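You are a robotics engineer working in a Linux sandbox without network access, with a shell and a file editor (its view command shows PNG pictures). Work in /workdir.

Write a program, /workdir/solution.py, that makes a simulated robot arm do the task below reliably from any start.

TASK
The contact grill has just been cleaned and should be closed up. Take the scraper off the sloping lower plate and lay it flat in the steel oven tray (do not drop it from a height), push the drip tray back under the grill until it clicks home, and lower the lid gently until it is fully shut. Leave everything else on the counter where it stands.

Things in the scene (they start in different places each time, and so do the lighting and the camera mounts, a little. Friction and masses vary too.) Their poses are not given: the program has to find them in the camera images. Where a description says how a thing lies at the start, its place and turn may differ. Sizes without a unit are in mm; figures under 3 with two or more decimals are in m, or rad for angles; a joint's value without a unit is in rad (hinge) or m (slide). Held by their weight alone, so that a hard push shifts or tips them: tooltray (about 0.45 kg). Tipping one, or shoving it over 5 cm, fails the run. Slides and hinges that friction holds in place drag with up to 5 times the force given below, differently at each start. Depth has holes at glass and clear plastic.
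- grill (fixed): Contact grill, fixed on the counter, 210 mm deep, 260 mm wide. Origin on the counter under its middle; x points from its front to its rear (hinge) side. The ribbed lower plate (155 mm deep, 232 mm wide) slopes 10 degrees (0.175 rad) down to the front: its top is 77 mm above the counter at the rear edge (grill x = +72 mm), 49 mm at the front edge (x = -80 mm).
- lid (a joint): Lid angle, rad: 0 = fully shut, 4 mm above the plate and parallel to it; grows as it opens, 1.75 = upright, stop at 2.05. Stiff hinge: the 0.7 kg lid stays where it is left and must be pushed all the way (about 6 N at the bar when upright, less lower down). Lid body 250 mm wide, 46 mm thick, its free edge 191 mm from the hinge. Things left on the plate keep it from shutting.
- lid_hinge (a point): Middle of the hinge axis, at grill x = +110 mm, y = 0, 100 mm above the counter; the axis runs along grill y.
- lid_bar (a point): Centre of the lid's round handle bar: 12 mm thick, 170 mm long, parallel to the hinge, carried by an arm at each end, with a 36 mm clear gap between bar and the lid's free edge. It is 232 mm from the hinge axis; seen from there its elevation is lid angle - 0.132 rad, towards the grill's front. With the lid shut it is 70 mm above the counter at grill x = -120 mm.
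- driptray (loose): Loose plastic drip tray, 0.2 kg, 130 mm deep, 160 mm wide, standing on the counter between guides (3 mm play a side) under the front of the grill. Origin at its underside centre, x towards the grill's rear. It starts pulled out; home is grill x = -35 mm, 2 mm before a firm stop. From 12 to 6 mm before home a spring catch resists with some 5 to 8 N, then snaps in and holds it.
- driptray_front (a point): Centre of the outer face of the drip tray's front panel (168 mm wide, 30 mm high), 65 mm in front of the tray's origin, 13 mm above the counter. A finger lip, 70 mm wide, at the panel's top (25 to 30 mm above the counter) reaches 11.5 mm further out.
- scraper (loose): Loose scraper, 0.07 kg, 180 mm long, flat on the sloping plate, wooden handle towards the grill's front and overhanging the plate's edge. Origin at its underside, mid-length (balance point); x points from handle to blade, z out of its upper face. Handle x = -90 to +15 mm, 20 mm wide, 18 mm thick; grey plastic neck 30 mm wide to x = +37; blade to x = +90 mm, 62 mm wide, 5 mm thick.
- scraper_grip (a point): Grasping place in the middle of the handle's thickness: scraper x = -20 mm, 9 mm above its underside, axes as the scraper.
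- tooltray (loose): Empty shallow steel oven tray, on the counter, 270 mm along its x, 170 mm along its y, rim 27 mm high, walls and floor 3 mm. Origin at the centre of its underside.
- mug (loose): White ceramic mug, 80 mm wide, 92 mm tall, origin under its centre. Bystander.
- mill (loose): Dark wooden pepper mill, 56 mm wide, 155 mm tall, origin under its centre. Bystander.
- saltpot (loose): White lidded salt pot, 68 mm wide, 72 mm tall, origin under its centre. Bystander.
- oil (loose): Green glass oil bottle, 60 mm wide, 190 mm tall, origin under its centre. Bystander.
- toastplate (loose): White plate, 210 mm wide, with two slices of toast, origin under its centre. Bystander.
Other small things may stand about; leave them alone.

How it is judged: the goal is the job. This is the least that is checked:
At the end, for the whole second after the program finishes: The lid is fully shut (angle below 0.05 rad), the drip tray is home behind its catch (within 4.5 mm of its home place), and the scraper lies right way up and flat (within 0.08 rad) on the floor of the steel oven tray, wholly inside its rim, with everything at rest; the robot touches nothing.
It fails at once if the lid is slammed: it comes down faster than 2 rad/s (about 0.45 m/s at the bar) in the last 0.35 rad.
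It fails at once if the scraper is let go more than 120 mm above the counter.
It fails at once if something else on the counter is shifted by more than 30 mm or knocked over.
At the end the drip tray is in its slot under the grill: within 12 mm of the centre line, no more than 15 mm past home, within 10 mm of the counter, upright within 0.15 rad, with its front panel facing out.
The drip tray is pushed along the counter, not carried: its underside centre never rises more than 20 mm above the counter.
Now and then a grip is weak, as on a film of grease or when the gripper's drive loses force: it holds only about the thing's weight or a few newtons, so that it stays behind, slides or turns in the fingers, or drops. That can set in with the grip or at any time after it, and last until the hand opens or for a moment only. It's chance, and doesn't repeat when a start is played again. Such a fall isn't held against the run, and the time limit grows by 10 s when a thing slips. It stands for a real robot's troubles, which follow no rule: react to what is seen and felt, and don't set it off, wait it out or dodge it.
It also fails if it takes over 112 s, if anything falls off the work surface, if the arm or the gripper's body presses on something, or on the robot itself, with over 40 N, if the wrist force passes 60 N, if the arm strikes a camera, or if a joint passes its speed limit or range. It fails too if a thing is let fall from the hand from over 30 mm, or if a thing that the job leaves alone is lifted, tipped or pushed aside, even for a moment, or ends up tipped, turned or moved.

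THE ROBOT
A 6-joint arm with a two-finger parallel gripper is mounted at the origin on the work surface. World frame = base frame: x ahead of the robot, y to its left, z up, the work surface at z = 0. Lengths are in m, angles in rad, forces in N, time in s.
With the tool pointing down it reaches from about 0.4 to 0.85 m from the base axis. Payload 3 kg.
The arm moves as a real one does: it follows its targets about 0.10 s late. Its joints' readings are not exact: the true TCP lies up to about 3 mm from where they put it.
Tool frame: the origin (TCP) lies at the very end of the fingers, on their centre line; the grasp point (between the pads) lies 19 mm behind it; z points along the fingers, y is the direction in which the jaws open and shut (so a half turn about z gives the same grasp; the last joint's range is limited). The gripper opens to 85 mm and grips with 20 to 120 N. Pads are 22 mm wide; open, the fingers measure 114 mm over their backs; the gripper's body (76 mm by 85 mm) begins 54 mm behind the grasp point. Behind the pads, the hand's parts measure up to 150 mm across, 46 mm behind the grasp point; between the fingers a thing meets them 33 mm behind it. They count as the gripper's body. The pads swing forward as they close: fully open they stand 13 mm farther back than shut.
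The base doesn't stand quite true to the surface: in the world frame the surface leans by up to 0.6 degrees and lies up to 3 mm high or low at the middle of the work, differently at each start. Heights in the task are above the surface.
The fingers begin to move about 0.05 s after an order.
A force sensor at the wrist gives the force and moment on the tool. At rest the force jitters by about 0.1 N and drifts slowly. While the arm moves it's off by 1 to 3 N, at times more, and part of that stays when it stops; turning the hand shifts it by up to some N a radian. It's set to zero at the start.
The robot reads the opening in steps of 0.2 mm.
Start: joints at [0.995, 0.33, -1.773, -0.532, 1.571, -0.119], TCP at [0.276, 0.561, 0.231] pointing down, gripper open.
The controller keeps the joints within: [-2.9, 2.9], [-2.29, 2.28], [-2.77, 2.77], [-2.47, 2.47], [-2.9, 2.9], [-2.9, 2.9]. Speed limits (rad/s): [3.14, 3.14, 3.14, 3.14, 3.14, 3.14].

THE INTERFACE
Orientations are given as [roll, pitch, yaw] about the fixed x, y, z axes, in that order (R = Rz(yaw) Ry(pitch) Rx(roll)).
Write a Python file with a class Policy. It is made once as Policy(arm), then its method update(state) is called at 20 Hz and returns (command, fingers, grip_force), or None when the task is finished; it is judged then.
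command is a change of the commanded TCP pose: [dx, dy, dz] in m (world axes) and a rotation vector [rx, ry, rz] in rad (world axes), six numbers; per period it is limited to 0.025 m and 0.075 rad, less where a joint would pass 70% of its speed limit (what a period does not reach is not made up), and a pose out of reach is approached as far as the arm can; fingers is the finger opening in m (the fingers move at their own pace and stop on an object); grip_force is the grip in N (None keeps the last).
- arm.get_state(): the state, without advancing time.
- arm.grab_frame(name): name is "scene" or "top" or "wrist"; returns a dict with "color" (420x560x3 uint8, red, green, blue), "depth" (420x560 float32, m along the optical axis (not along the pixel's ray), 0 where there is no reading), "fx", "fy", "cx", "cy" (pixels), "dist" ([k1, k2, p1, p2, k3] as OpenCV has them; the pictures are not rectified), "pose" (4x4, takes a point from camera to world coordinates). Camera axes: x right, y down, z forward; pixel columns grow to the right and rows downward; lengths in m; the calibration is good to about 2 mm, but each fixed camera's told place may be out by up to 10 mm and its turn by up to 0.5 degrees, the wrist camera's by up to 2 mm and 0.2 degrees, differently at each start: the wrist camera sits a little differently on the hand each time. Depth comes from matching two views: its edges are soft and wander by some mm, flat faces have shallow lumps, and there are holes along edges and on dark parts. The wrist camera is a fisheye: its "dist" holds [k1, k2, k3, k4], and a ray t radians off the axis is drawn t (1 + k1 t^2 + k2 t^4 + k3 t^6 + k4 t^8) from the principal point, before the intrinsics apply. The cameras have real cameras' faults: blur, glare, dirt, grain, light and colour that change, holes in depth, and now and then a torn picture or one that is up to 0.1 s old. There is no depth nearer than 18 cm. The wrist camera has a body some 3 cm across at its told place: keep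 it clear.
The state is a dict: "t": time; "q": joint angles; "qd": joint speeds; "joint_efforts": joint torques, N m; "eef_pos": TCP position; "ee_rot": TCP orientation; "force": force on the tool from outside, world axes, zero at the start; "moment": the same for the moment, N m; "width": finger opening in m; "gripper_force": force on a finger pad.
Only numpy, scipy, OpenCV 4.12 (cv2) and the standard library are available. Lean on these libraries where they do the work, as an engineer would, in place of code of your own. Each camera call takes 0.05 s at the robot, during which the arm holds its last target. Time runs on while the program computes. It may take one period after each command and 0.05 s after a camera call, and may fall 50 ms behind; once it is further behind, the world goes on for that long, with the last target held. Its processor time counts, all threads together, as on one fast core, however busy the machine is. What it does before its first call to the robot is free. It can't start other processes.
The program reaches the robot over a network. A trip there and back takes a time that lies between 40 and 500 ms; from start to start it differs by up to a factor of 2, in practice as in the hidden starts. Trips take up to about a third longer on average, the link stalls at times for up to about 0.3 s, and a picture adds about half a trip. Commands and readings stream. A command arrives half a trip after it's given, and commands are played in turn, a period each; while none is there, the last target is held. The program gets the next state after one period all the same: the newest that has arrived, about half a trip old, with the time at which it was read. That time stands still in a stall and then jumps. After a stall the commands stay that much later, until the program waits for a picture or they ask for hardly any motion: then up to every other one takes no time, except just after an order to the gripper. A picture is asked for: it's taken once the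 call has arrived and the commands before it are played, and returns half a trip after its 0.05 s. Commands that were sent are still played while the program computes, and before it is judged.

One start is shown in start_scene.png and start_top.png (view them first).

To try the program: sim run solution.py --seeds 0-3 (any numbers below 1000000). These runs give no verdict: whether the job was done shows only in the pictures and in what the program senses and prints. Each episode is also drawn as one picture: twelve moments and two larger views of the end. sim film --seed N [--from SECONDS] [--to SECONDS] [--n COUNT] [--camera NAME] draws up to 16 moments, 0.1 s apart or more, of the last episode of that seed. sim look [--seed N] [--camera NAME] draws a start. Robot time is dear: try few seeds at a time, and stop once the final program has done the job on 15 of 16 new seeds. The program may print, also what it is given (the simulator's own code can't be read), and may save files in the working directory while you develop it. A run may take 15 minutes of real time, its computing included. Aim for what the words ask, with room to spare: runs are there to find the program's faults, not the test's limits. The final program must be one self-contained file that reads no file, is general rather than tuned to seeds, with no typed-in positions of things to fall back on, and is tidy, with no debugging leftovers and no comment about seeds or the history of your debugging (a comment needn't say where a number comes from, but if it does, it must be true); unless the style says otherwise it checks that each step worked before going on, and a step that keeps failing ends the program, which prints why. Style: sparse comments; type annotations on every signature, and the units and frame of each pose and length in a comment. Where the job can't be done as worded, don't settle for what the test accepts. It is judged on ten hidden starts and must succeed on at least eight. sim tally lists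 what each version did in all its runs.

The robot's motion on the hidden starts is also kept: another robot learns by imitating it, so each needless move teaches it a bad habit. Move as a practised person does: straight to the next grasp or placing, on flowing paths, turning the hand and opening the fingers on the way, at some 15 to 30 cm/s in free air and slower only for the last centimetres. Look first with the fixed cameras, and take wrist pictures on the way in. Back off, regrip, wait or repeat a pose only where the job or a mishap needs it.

View /workdir/start_scene.png

View /workdir/start_top.png

```bash
cd /workdir; ls -la; sim --help; sim run --help; sim look --help; sim film --help; nproc; python -V; python -c "import matplotlib; print('mpl')"
```

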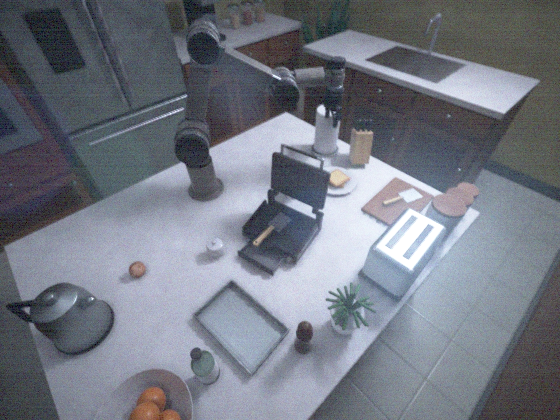

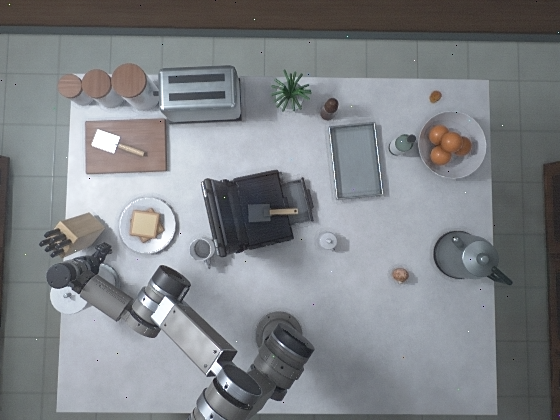

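```text
total 792
drwxr-xr-x  3 agent agent   4096 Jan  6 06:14 .
drwxr-xr-x 23 root  root    4096 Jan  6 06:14 ..
drwxr-xr-x  2 agent agent   4096 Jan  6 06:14 pics
-rw-r--r--  1 agent agent 470948 Jan  1  1970 start_scene.png
-rw-r--r--  1 agent agent 323922 Jan  1  1970 start_top.png
usage: sim [-h] {run,look,film,tally} ...

positional arguments:
  {run,look,film,tally}

options:
  -h, --help            show this help message and exit
usage: sim run [-h] [--seeds SEEDS] [--film] program

positional arguments:
  program

options:
  -h, --help     show this help message and exit
  --seeds SEEDS
  --film
usage: sim look [-h] [--seed SEED] [--camera CAMERA]

options:
  -h, --help       show this help message and exit
  --seed SEED
  --camera CAMERA
usage: sim film [-h] [--seed SEED] [--from START] [--to STOP] [--n N]
                [--camera CAMERA]

options:
  -h, --help       show this help message and exit
  --seed SEED
  --from START
  --to STOP
  --n N
  --camera CAMERA
4
Python 3.13.15
Traceback (most recent call last):
  File "<string>", line 1, in <module>
    import matplotlib; print('mpl')
    ^^^^^^^^^^^^^^^^^
ModuleNotFoundError: No module named 'matplotlib'
```

```bash
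cd /workdir; mkdir -p data; cat > probe.py <<'E'
import pickle, time, os, numpy as np
class Policy:
    def __init__(s, arm):
        s.arm=arm
    def update(s, st):
        d={'st':st}
        for k in range(2):
          for n in ('top','scene','wrist'):
            d[n+str(k)]=s.arm.grab_frame(n); print(n, s.arm.get_state()['t'])
        print(st, {k:v for k,v in d['wrist0'].items() if k not in('color','depth')})
        i=0
        while os.path.exists(f'data/p{i}.pkl'): i+=1
        pickle.dump(d,open(f'data/p{i}.pkl','wb')); print('saved',i, os.getcwd())
        return None
E
time sim run probe.py --seeds 0-1; ls data pics; sim tally
```

```text
seed 0: ran (3.73 s)
  peaks (forces smoothed over 0.04 s; joint_speed as a share of its limit): {'wrist_N': 0.02, 'joint_speed': 0.0}
  printed:
    top 0.3
    scene 0.6917
    wrist 1.1
    top 1.4917
    scene 1.9167
    wrist 2.3167
    {'t': 0.0, 'q': array([ 0.99501914,  0.33037403, -1.77324237, -0.53166417,  1.57080193,
           -0.11905187]), 'qd': array([ 1.33115109e-03, -6.29188575e-04, -2.91088105e-03, -2.09623243e-03,
           -1.78135125e-03, -8.17913149e-05]), 'joint_efforts': array([-8.44906540e-02, -4.94880708e+01,  2.80341737e+01, -5.63737307e+00,
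           -1.10695655e-02,  2.34252406e-03]), 'eef_pos': array([0.2755447 , 0.56072931, 0.23075325]), 'ee_rot': array([-3.14144980e+00,  1.14706259e-03,  1.11407109e+00]), 'force': array([0., 0., 0.]), 'moment': array([-5.91533104e-05, -8.32305976e-04,  5.03470541e-04]), 'gripper_force': 0.0, 'width': 0.085456} {'fx': 366.8875, 'fy': 366.625, 'cx': 279.5, 'cy': 209.5, 'dist': array([-0.012,  0.   ,  0.   ,  0.   ]), 'pose': array([[ 8.97555399e-01, -4.23749881e-01, -1.21779902e-01,
             3.08796808e-01],
           [-4.40901624e-01, -8.62480899e-01, -2.48460170e-01,
             6.20890066e-01],
           [ 2.52128269e-04,  2.76699723e-01, -9.60956398e-01,
             3.73632270e-01],
           [ 0.00000000e+00,  0.00000000e+00,  0.00000000e+00,
             1.00000000e+00]])}
    saved 1 /workdir
seed 1: ran (3.78 s)
  peaks (forces smoothed over 0.04 s; joint_speed as a share of its limit): {'wrist_N': 0.03, 'joint_speed': 0.0}
  printed:
    top 0.2917
    scene 0.7083
    wrist 1.1
    top 1.5417
    scene 1.95
    wrist 2.3583
    {'t': 0.0, 'q': array([ 0.99514208,  0.33039549, -1.77327768, -0.53168784,  1.57080957,
           -0.1189879 ]), 'qd': array([-0.00051152,  0.00039799, -0.00216892, -0.00019001,  0.00232633,
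            0.00165424]), 'joint_efforts': array([-3.02851636e-01, -4.91833540e+01,  2.81648906e+01, -5.64565941e+00,
           -7.93421347e-03,  5.42871852e-03]), 'eef_pos': array([0.27546927, 0.56075636, 0.23072766]), 'ee_rot': array([-3.14143836e+00,  1.17903214e-03,  1.11413006e+00]), 'force': array([0., 0., 0.]), 'moment': array([0.0096469 , 0.0064309 , 0.00363506]), 'gripper_force': 0.0, 'width': 0.085456} {'fx': 366.8875, 'fy': 366.625, 'cx': 279.5, 'cy': 209.5, 'dist': array([-0.012,  0.   ,  0.   ,  0.   ]), 'pose': array([[ 8.97599012e-01, -4.23664212e-01, -1.21756514e-01,
             3.08735678e-01],
           [-4.40812829e-01, -8.62522564e-01, -2.48473089e-01,
             6.20919824e-01],
           [ 2.51414696e-04,  2.76701033e-01, -9.60956022e-01,
             3.73632697e-01],
           [ 0.00000000e+00,  0.00000000e+00,  0.00000000e+00,
             1.00000000e+00]])}
    saved 0 /workdir
2 run
data:
p0.pkl
p1.pkl

pics:
version 1, probe.py: 2 runs, on seeds 0-1; peak wrist force 0 N, highest fall 0 mm, largest shift of a thing to be left alone 0 mm
The program as it stands hasn't run.

real	0m20.406s
user	0m0.071s
sys	0m0.015s
```

```bash
cd /workdir; cat > v.py <<'E'
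import pickle,cv2,numpy as np,sys
np.set_printoptions(precision=4,suppress=True)
d=pickle.load(open(sys.argv[1],'rb'))
rows=[]
for n in ('top0','scene0','wrist0'):
    f=d[n]; print(n,{k:v for k,v in f.items() if k not in('color','depth')})
    z=f['depth']; v=z[z>0]
    lo,hi=np.percentile(v,[1,70])
    dd=cv2.applyColorMap(np.clip((z-lo)/(hi-lo)*255,0,255).astype('u1'),cv2.COLORMAP_TURBO); dd[z==0]=0
    rows.append(np.hstack([f['color'][...,::-1],dd]))
cv2.imwrite('o.png',np.vstack(rows))
E
python v.py data/p0.pkl; ls -R pics; ls /workdir
```

View /workdir/o.png

```text
top0 {'fx': 429.1875, 'fy': 429.1875, 'cx': 276.805, 'cy': 189.98749999999998, 'dist': array([-0.,  0.,  0.,  0.,  0.]), 'pose': array([[-0.0201, -0.9976,  0.0657,  0.4201],
       [-0.9998,  0.0203,  0.0036,  0.0304],
       [-0.0049, -0.0657, -0.9978,  1.6177],
       [ 0.    ,  0.    ,  0.    ,  1.    ]])}
scene0 {'fx': 290.65555555555557, 'fy': 290.65555555555557, 'cx': 279.5, 'cy': 209.5, 'dist': array([ 0.001 , -0.0002,  0.    ,  0.    ,  0.    ]), 'pose': array([[ 0.6941,  0.5308, -0.4863,  1.0053],
       [ 0.7198, -0.5094,  0.4715, -0.4418],
       [ 0.0025, -0.6773, -0.7357,  0.9383],
       [ 0.    ,  0.    ,  0.    ,  1.    ]])}
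wrist0 {'fx': 366.8875, 'fy': 366.625, 'cx': 279.5, 'cy': 209.5, 'dist': array([-0.012,  0.   ,  0.   ,  0.   ]), 'pose': array([[ 0.8976, -0.4237, -0.1218,  0.3087],
       [-0.4408, -0.8625, -0.2485,  0.6209],
       [ 0.0003,  0.2767, -0.961 ,  0.3736],
       [ 0.    ,  0.    ,  0.    ,  1.    ]])}
pics:
data
o.png
pics
probe.py
start_scene.png
start_top.png
v.py
```

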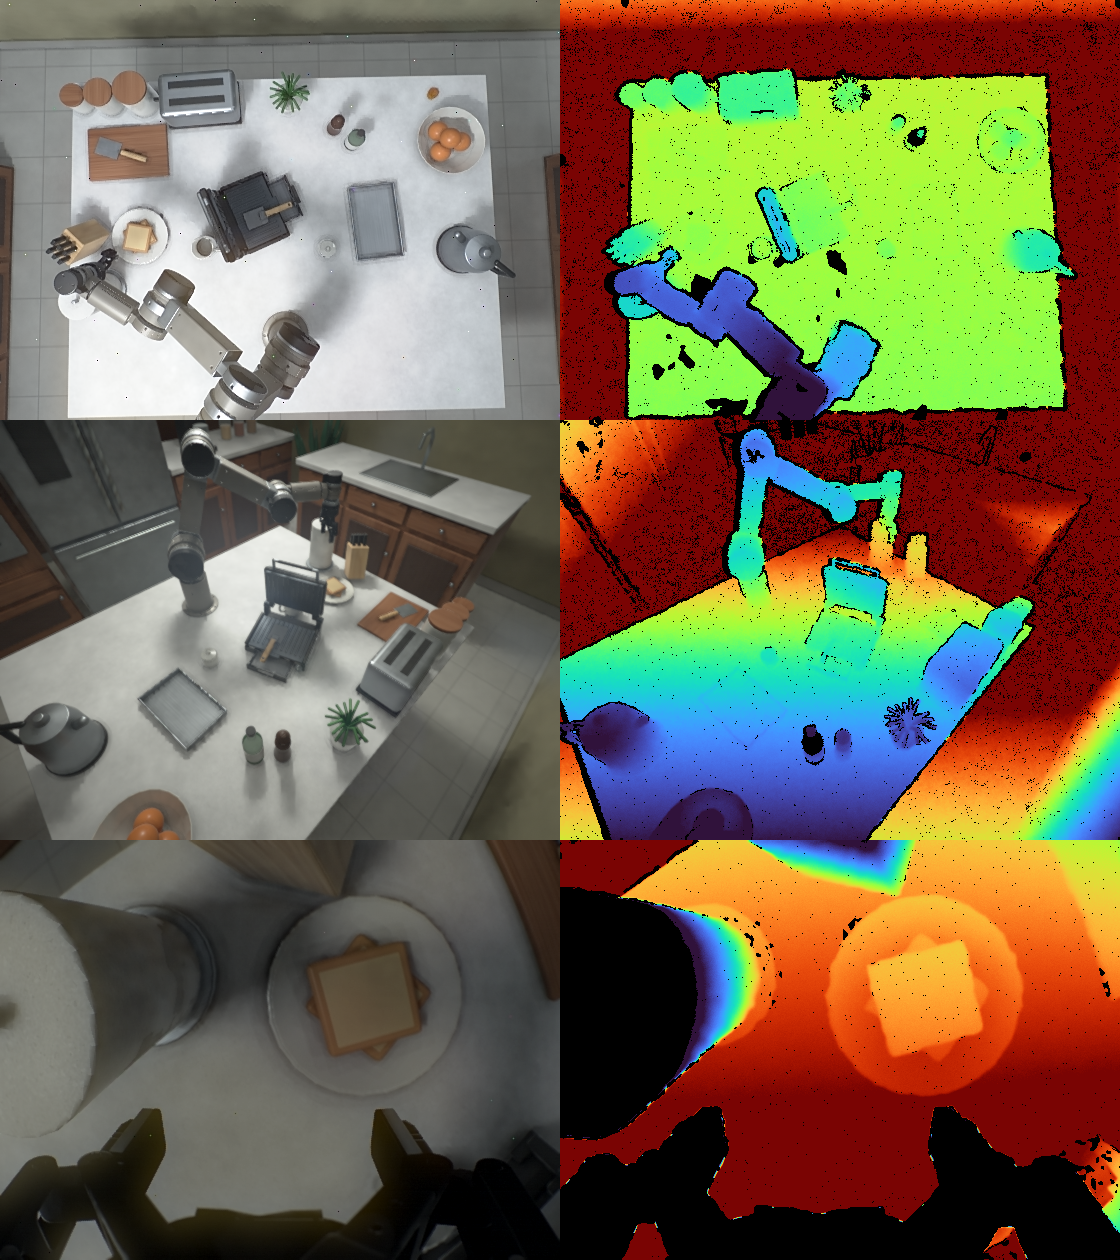

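```bash
cd /workdir; cat > probe.py <<'E'
import pickle, time, os, numpy as np, zlib
class Policy:
    def __init__(s, arm):
        s.arm=arm
    def update(s, st):
        d={'st':st}
        for n in ('top','scene'):
            d[n+'0']=s.arm.grab_frame(n)
        i=zlib.crc32(d['top0']['color'].tobytes())
        pickle.dump(d,open(f'data/h{i}.pkl','wb')); print('saved',i, s.arm.get_state()['t'])
        return None
E
mv data/p0.pkl data/x; mv data/p1.pkl data/s0.pkl; mv data/x data/s1.pkl
sim run probe.py --seeds 2-15 > log; python - <<'E'
import re,os
for s,h,t in re.findall(r'seed (\d+):.*?saved (\d+) (\S+)',open('log').read(),re.S):
    os.rename(f'data/h{h}.pkl',f'data/s{s}.pkl'); print(s,t)
import pickle,cv2,numpy as np
for n in('top0','scene0'):
    ims=[pickle.load(open(f'data/s{i}.pkl','rb'))[n]['color'][...,::-1] for i in range(16)]
    ims=[i[50:330,60:520] if n=='top0' else i[100:400,60:520] for i in ims]
    cv2.imwrite(n+'.png',np.vstack([np.hstack(ims[r*4:r*4+4]) for r in range(4)]))
E
```

View /workdir/top0.png

View /workdir/scene0.png

```text
2 0.575
3 0.7333
4 0.5833
5 0.4333
6 0.6917
7 0.4583
8 0.5833
9 0.525
10 0.5417
11 0.4833
12 0.5583
13 0.7583
14 0.4333
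15 0.55
```

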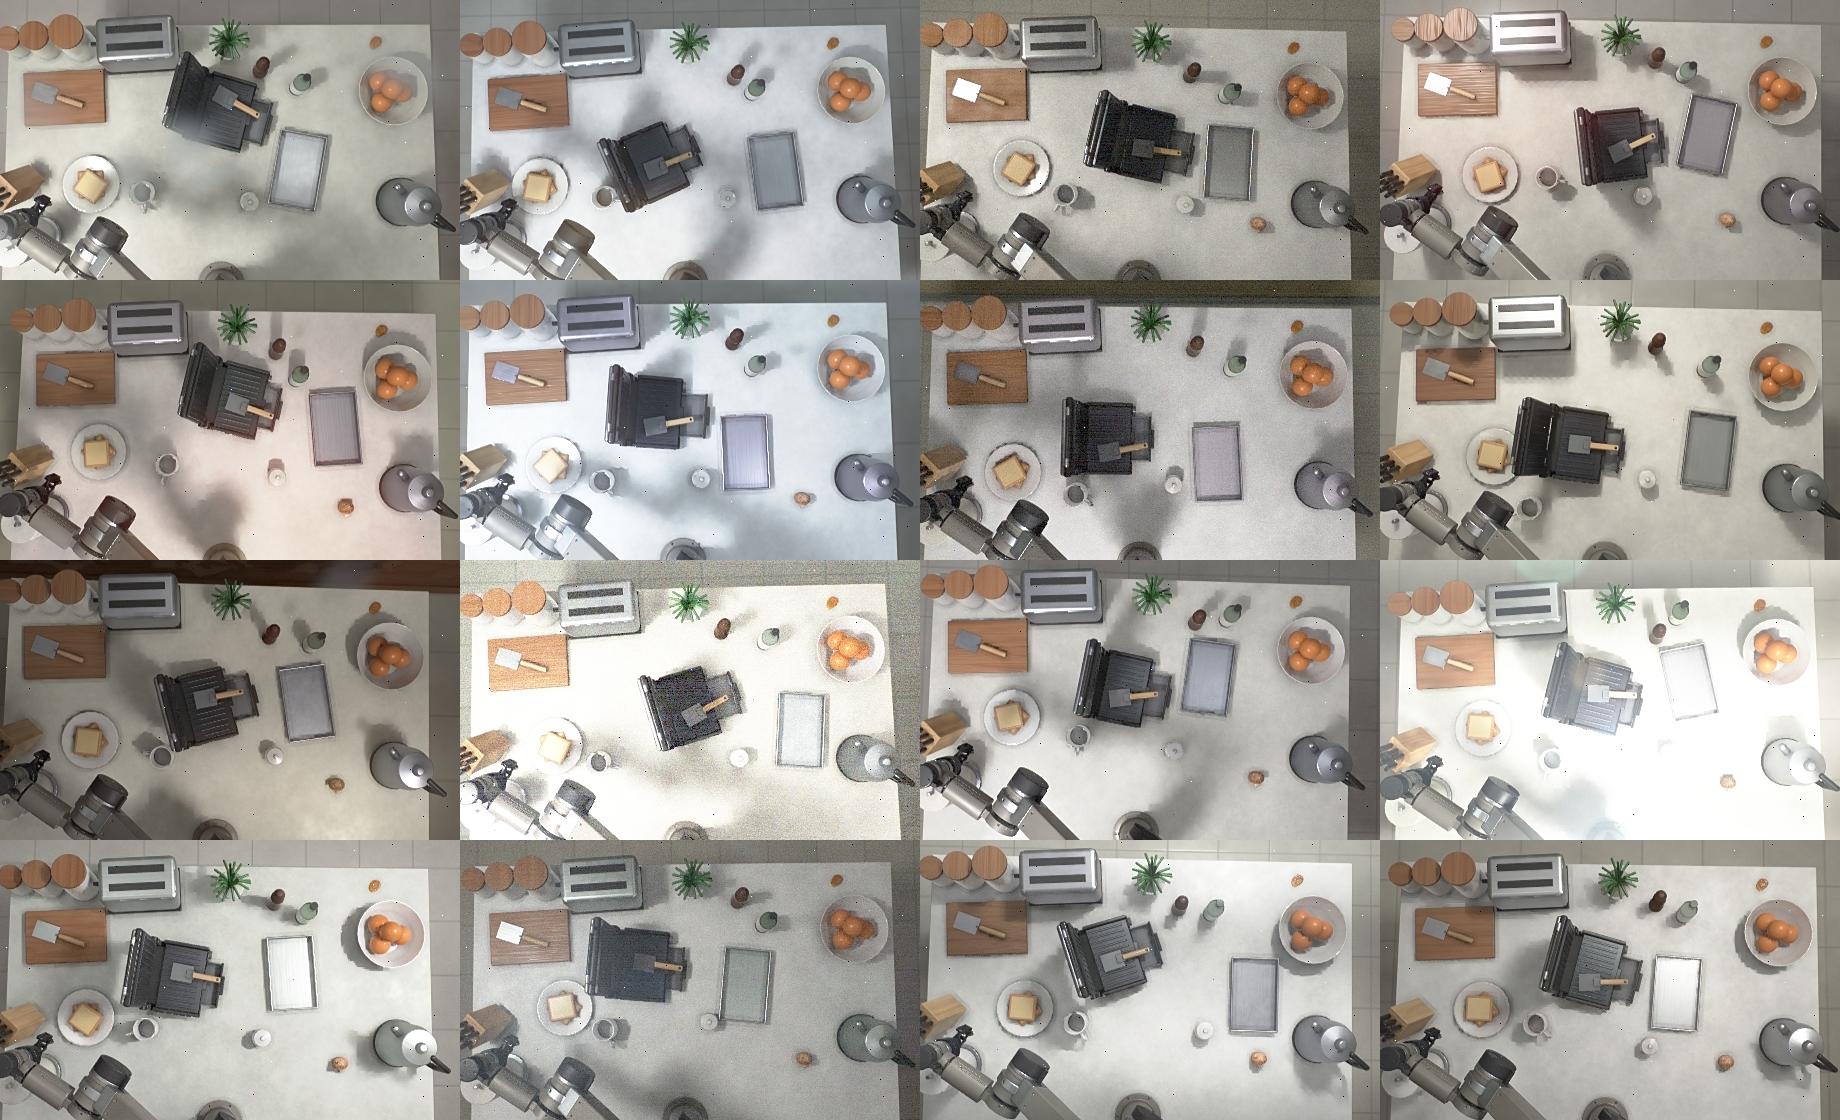

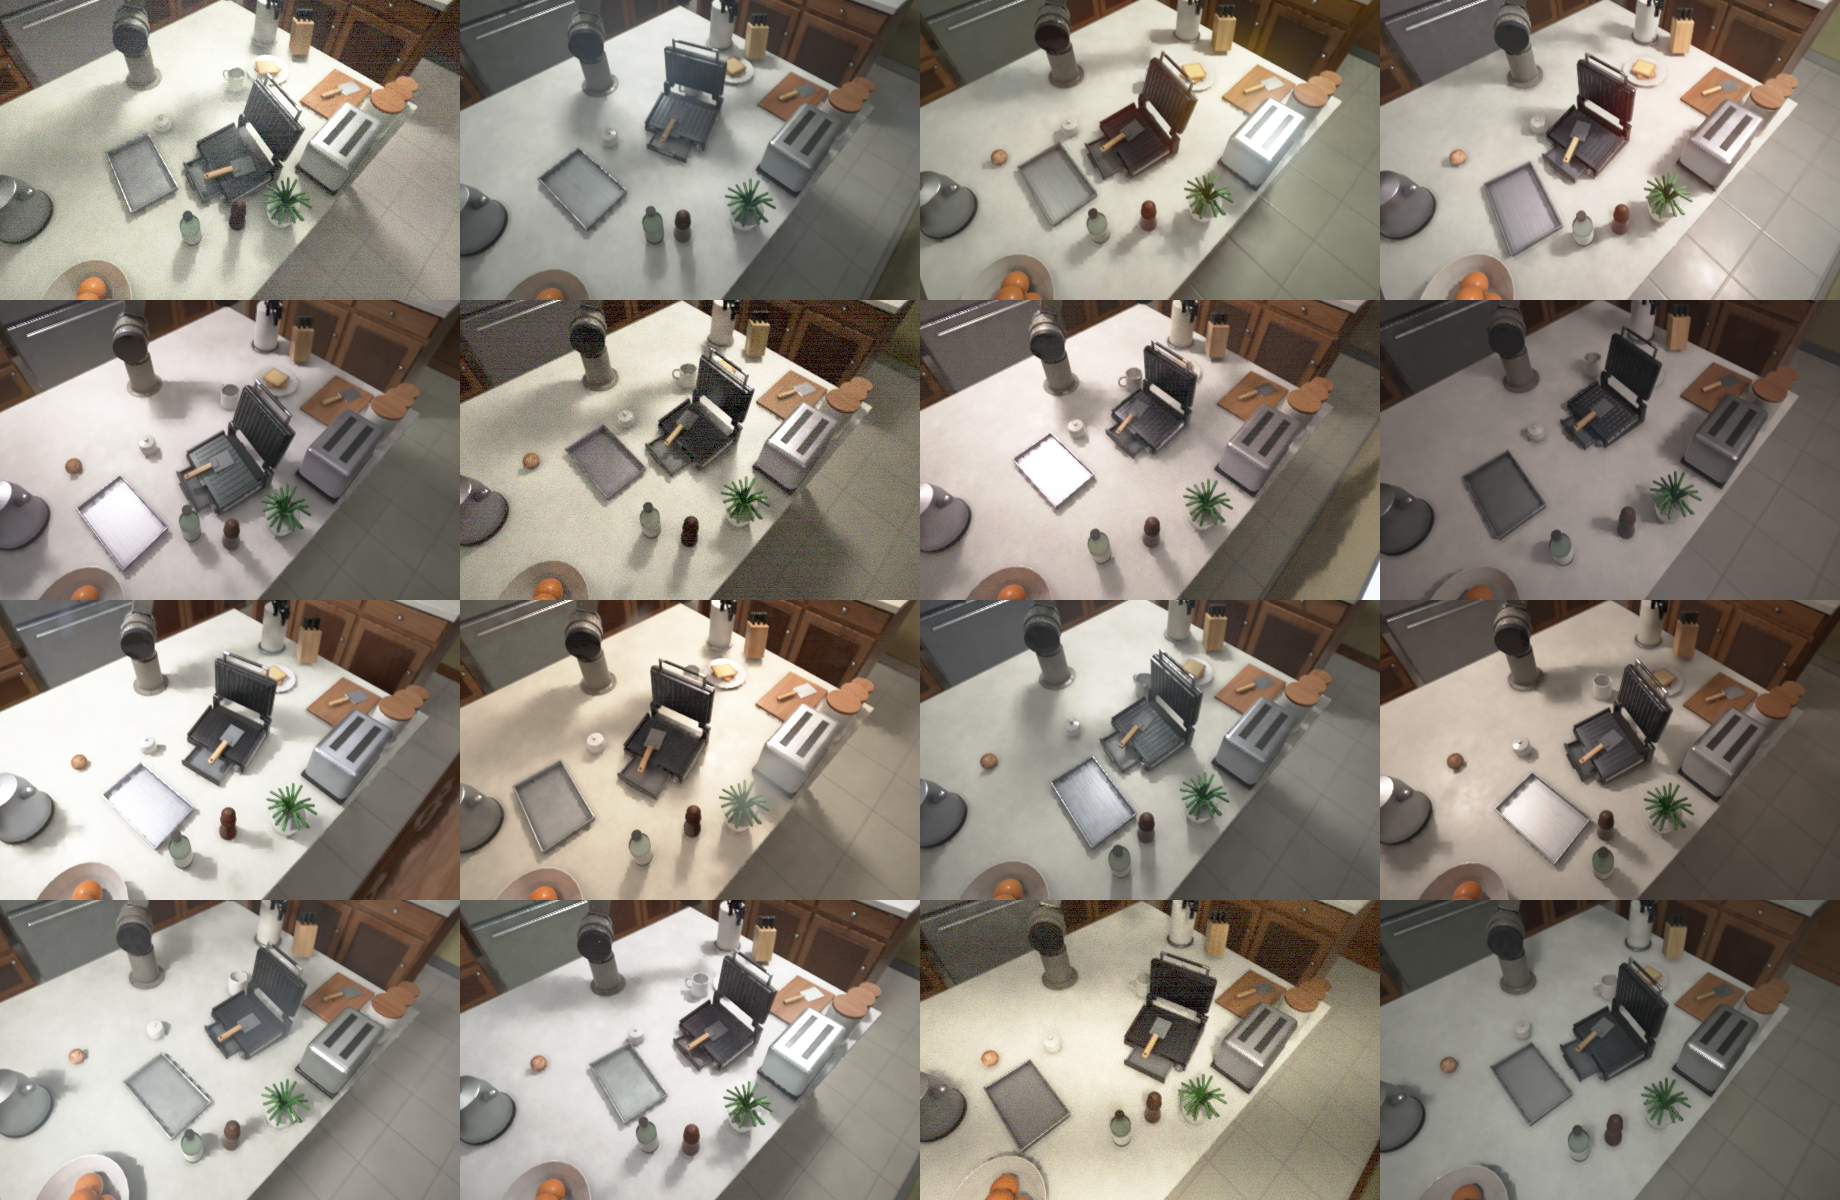

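```bash
cd /workdir; cat > u.py <<'E'
import pickle,cv2,numpy as np
np.set_printoptions(precision=4,suppress=True,linewidth=160)
def load(i): return pickle.load(open(f'data/s{i}.pkl','rb'))
def cloud(f):
    K=np.array([[f['fx'],0,f['cx']],[0,f['fy'],f['cy']],[0,0,1.]])
    u,v=np.meshgrid(np.arange(560.),np.arange(420.)); p=np.stack([u,v],-1).reshape(-1,1,2)
    n=(cv2.fisheye.undistortPoints if len(f['dist'])==4 else cv2.undistortPoints)(p,K,np.array(f['dist'],float)).reshape(-1,2)
    z=f['depth'].ravel(); P=np.c_[n*z[:,None],z]@f['pose'][:3,:3].T+f['pose'][:3,3]
    return P[z>0], f['color'].reshape(-1,3)[z>0]
def plane(P):
    Q=P[(abs(P[:,2])<.03)&(P[:,0]>.1)&(P[:,0]<.9)&(abs(P[:,1])<.6)]
    A=np.c_[Q[:,:2],np.ones(len(Q))]; m=np.ones(len(Q),bool)
    for t in(.015,.008,.005,.004,.004):
        c=np.linalg.lstsq(A[m],Q[m,2],rcond=None)[0]; m=abs(A@c-Q[:,2])<t
    return c,(A@c-Q[:,2])[m].std()
def draw(xy,val,lo,hi,box,res,r=2,col=None):
    W=int((box[1]-box[0])/res);H=int((box[3]-box[2])/res)
    im=np.zeros((H,W,3),'u1'); o=np.argsort(val)
    c=cv2.applyColorMap(np.clip((val-lo)/(hi-lo)*255,0,255).astype('u1')[:,None],cv2.COLORMAP_TURBO)[:,0] if col is None else col[:,::-1]
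    i=((xy[o,0]-box[0])/res).astype(int); j=((box[3]-xy[o,1])/res).astype(int)
    for a in range(r):
      for b in range(r):
        m=(i+a>=0)&(i+a<W)&(j+b>=0)&(j+b<H); im[j[m]+b,i[m]+a]=c[o][m]
    return im
E
python - <<'E'
from u import *
rows=[]
for s in (0,2,9,11):
    d=load(s); r=[]
    for n in('top0','scene0'):
        P,C=cloud(d[n]); c,sd=plane(P); print(s,n,c,sd)
        h=P[:,2]-P[:,:2]@c[:2]-c[2]
        r.append(draw(np.c_[-P[:,1],P[:,0]],h,-.01,.1,(-.4,.55,.25,.9),.0015,3))
    rows.append(np.hstack(r))
cv2.imwrite('o.png',np.vstack(rows))
E
```

View /workdir/o.png

```text
0 top0 [-0.0001  0.0085  0.0031] 0.002214793072807164
0 scene0 [-0.0074  0.0123  0.0164] 0.0020602910439005144
2 top0 [0.0068 0.0098 0.0009] 0.002229612214183634
2 scene0 [ 0.001   0.0154 -0.0011] 0.00206713822863323
9 top0 [-0.0044 -0.0038  0.0013] 0.0022239718371471983
9 scene0 [-0.0052  0.0028  0.0067] 0.002048325773054084
11 top0 [ 0.0011 -0.0019 -0.0054] 0.002211890809637859
11 scene0 [ 0.     -0.0045 -0.0036] 0.0020669487704015766
```

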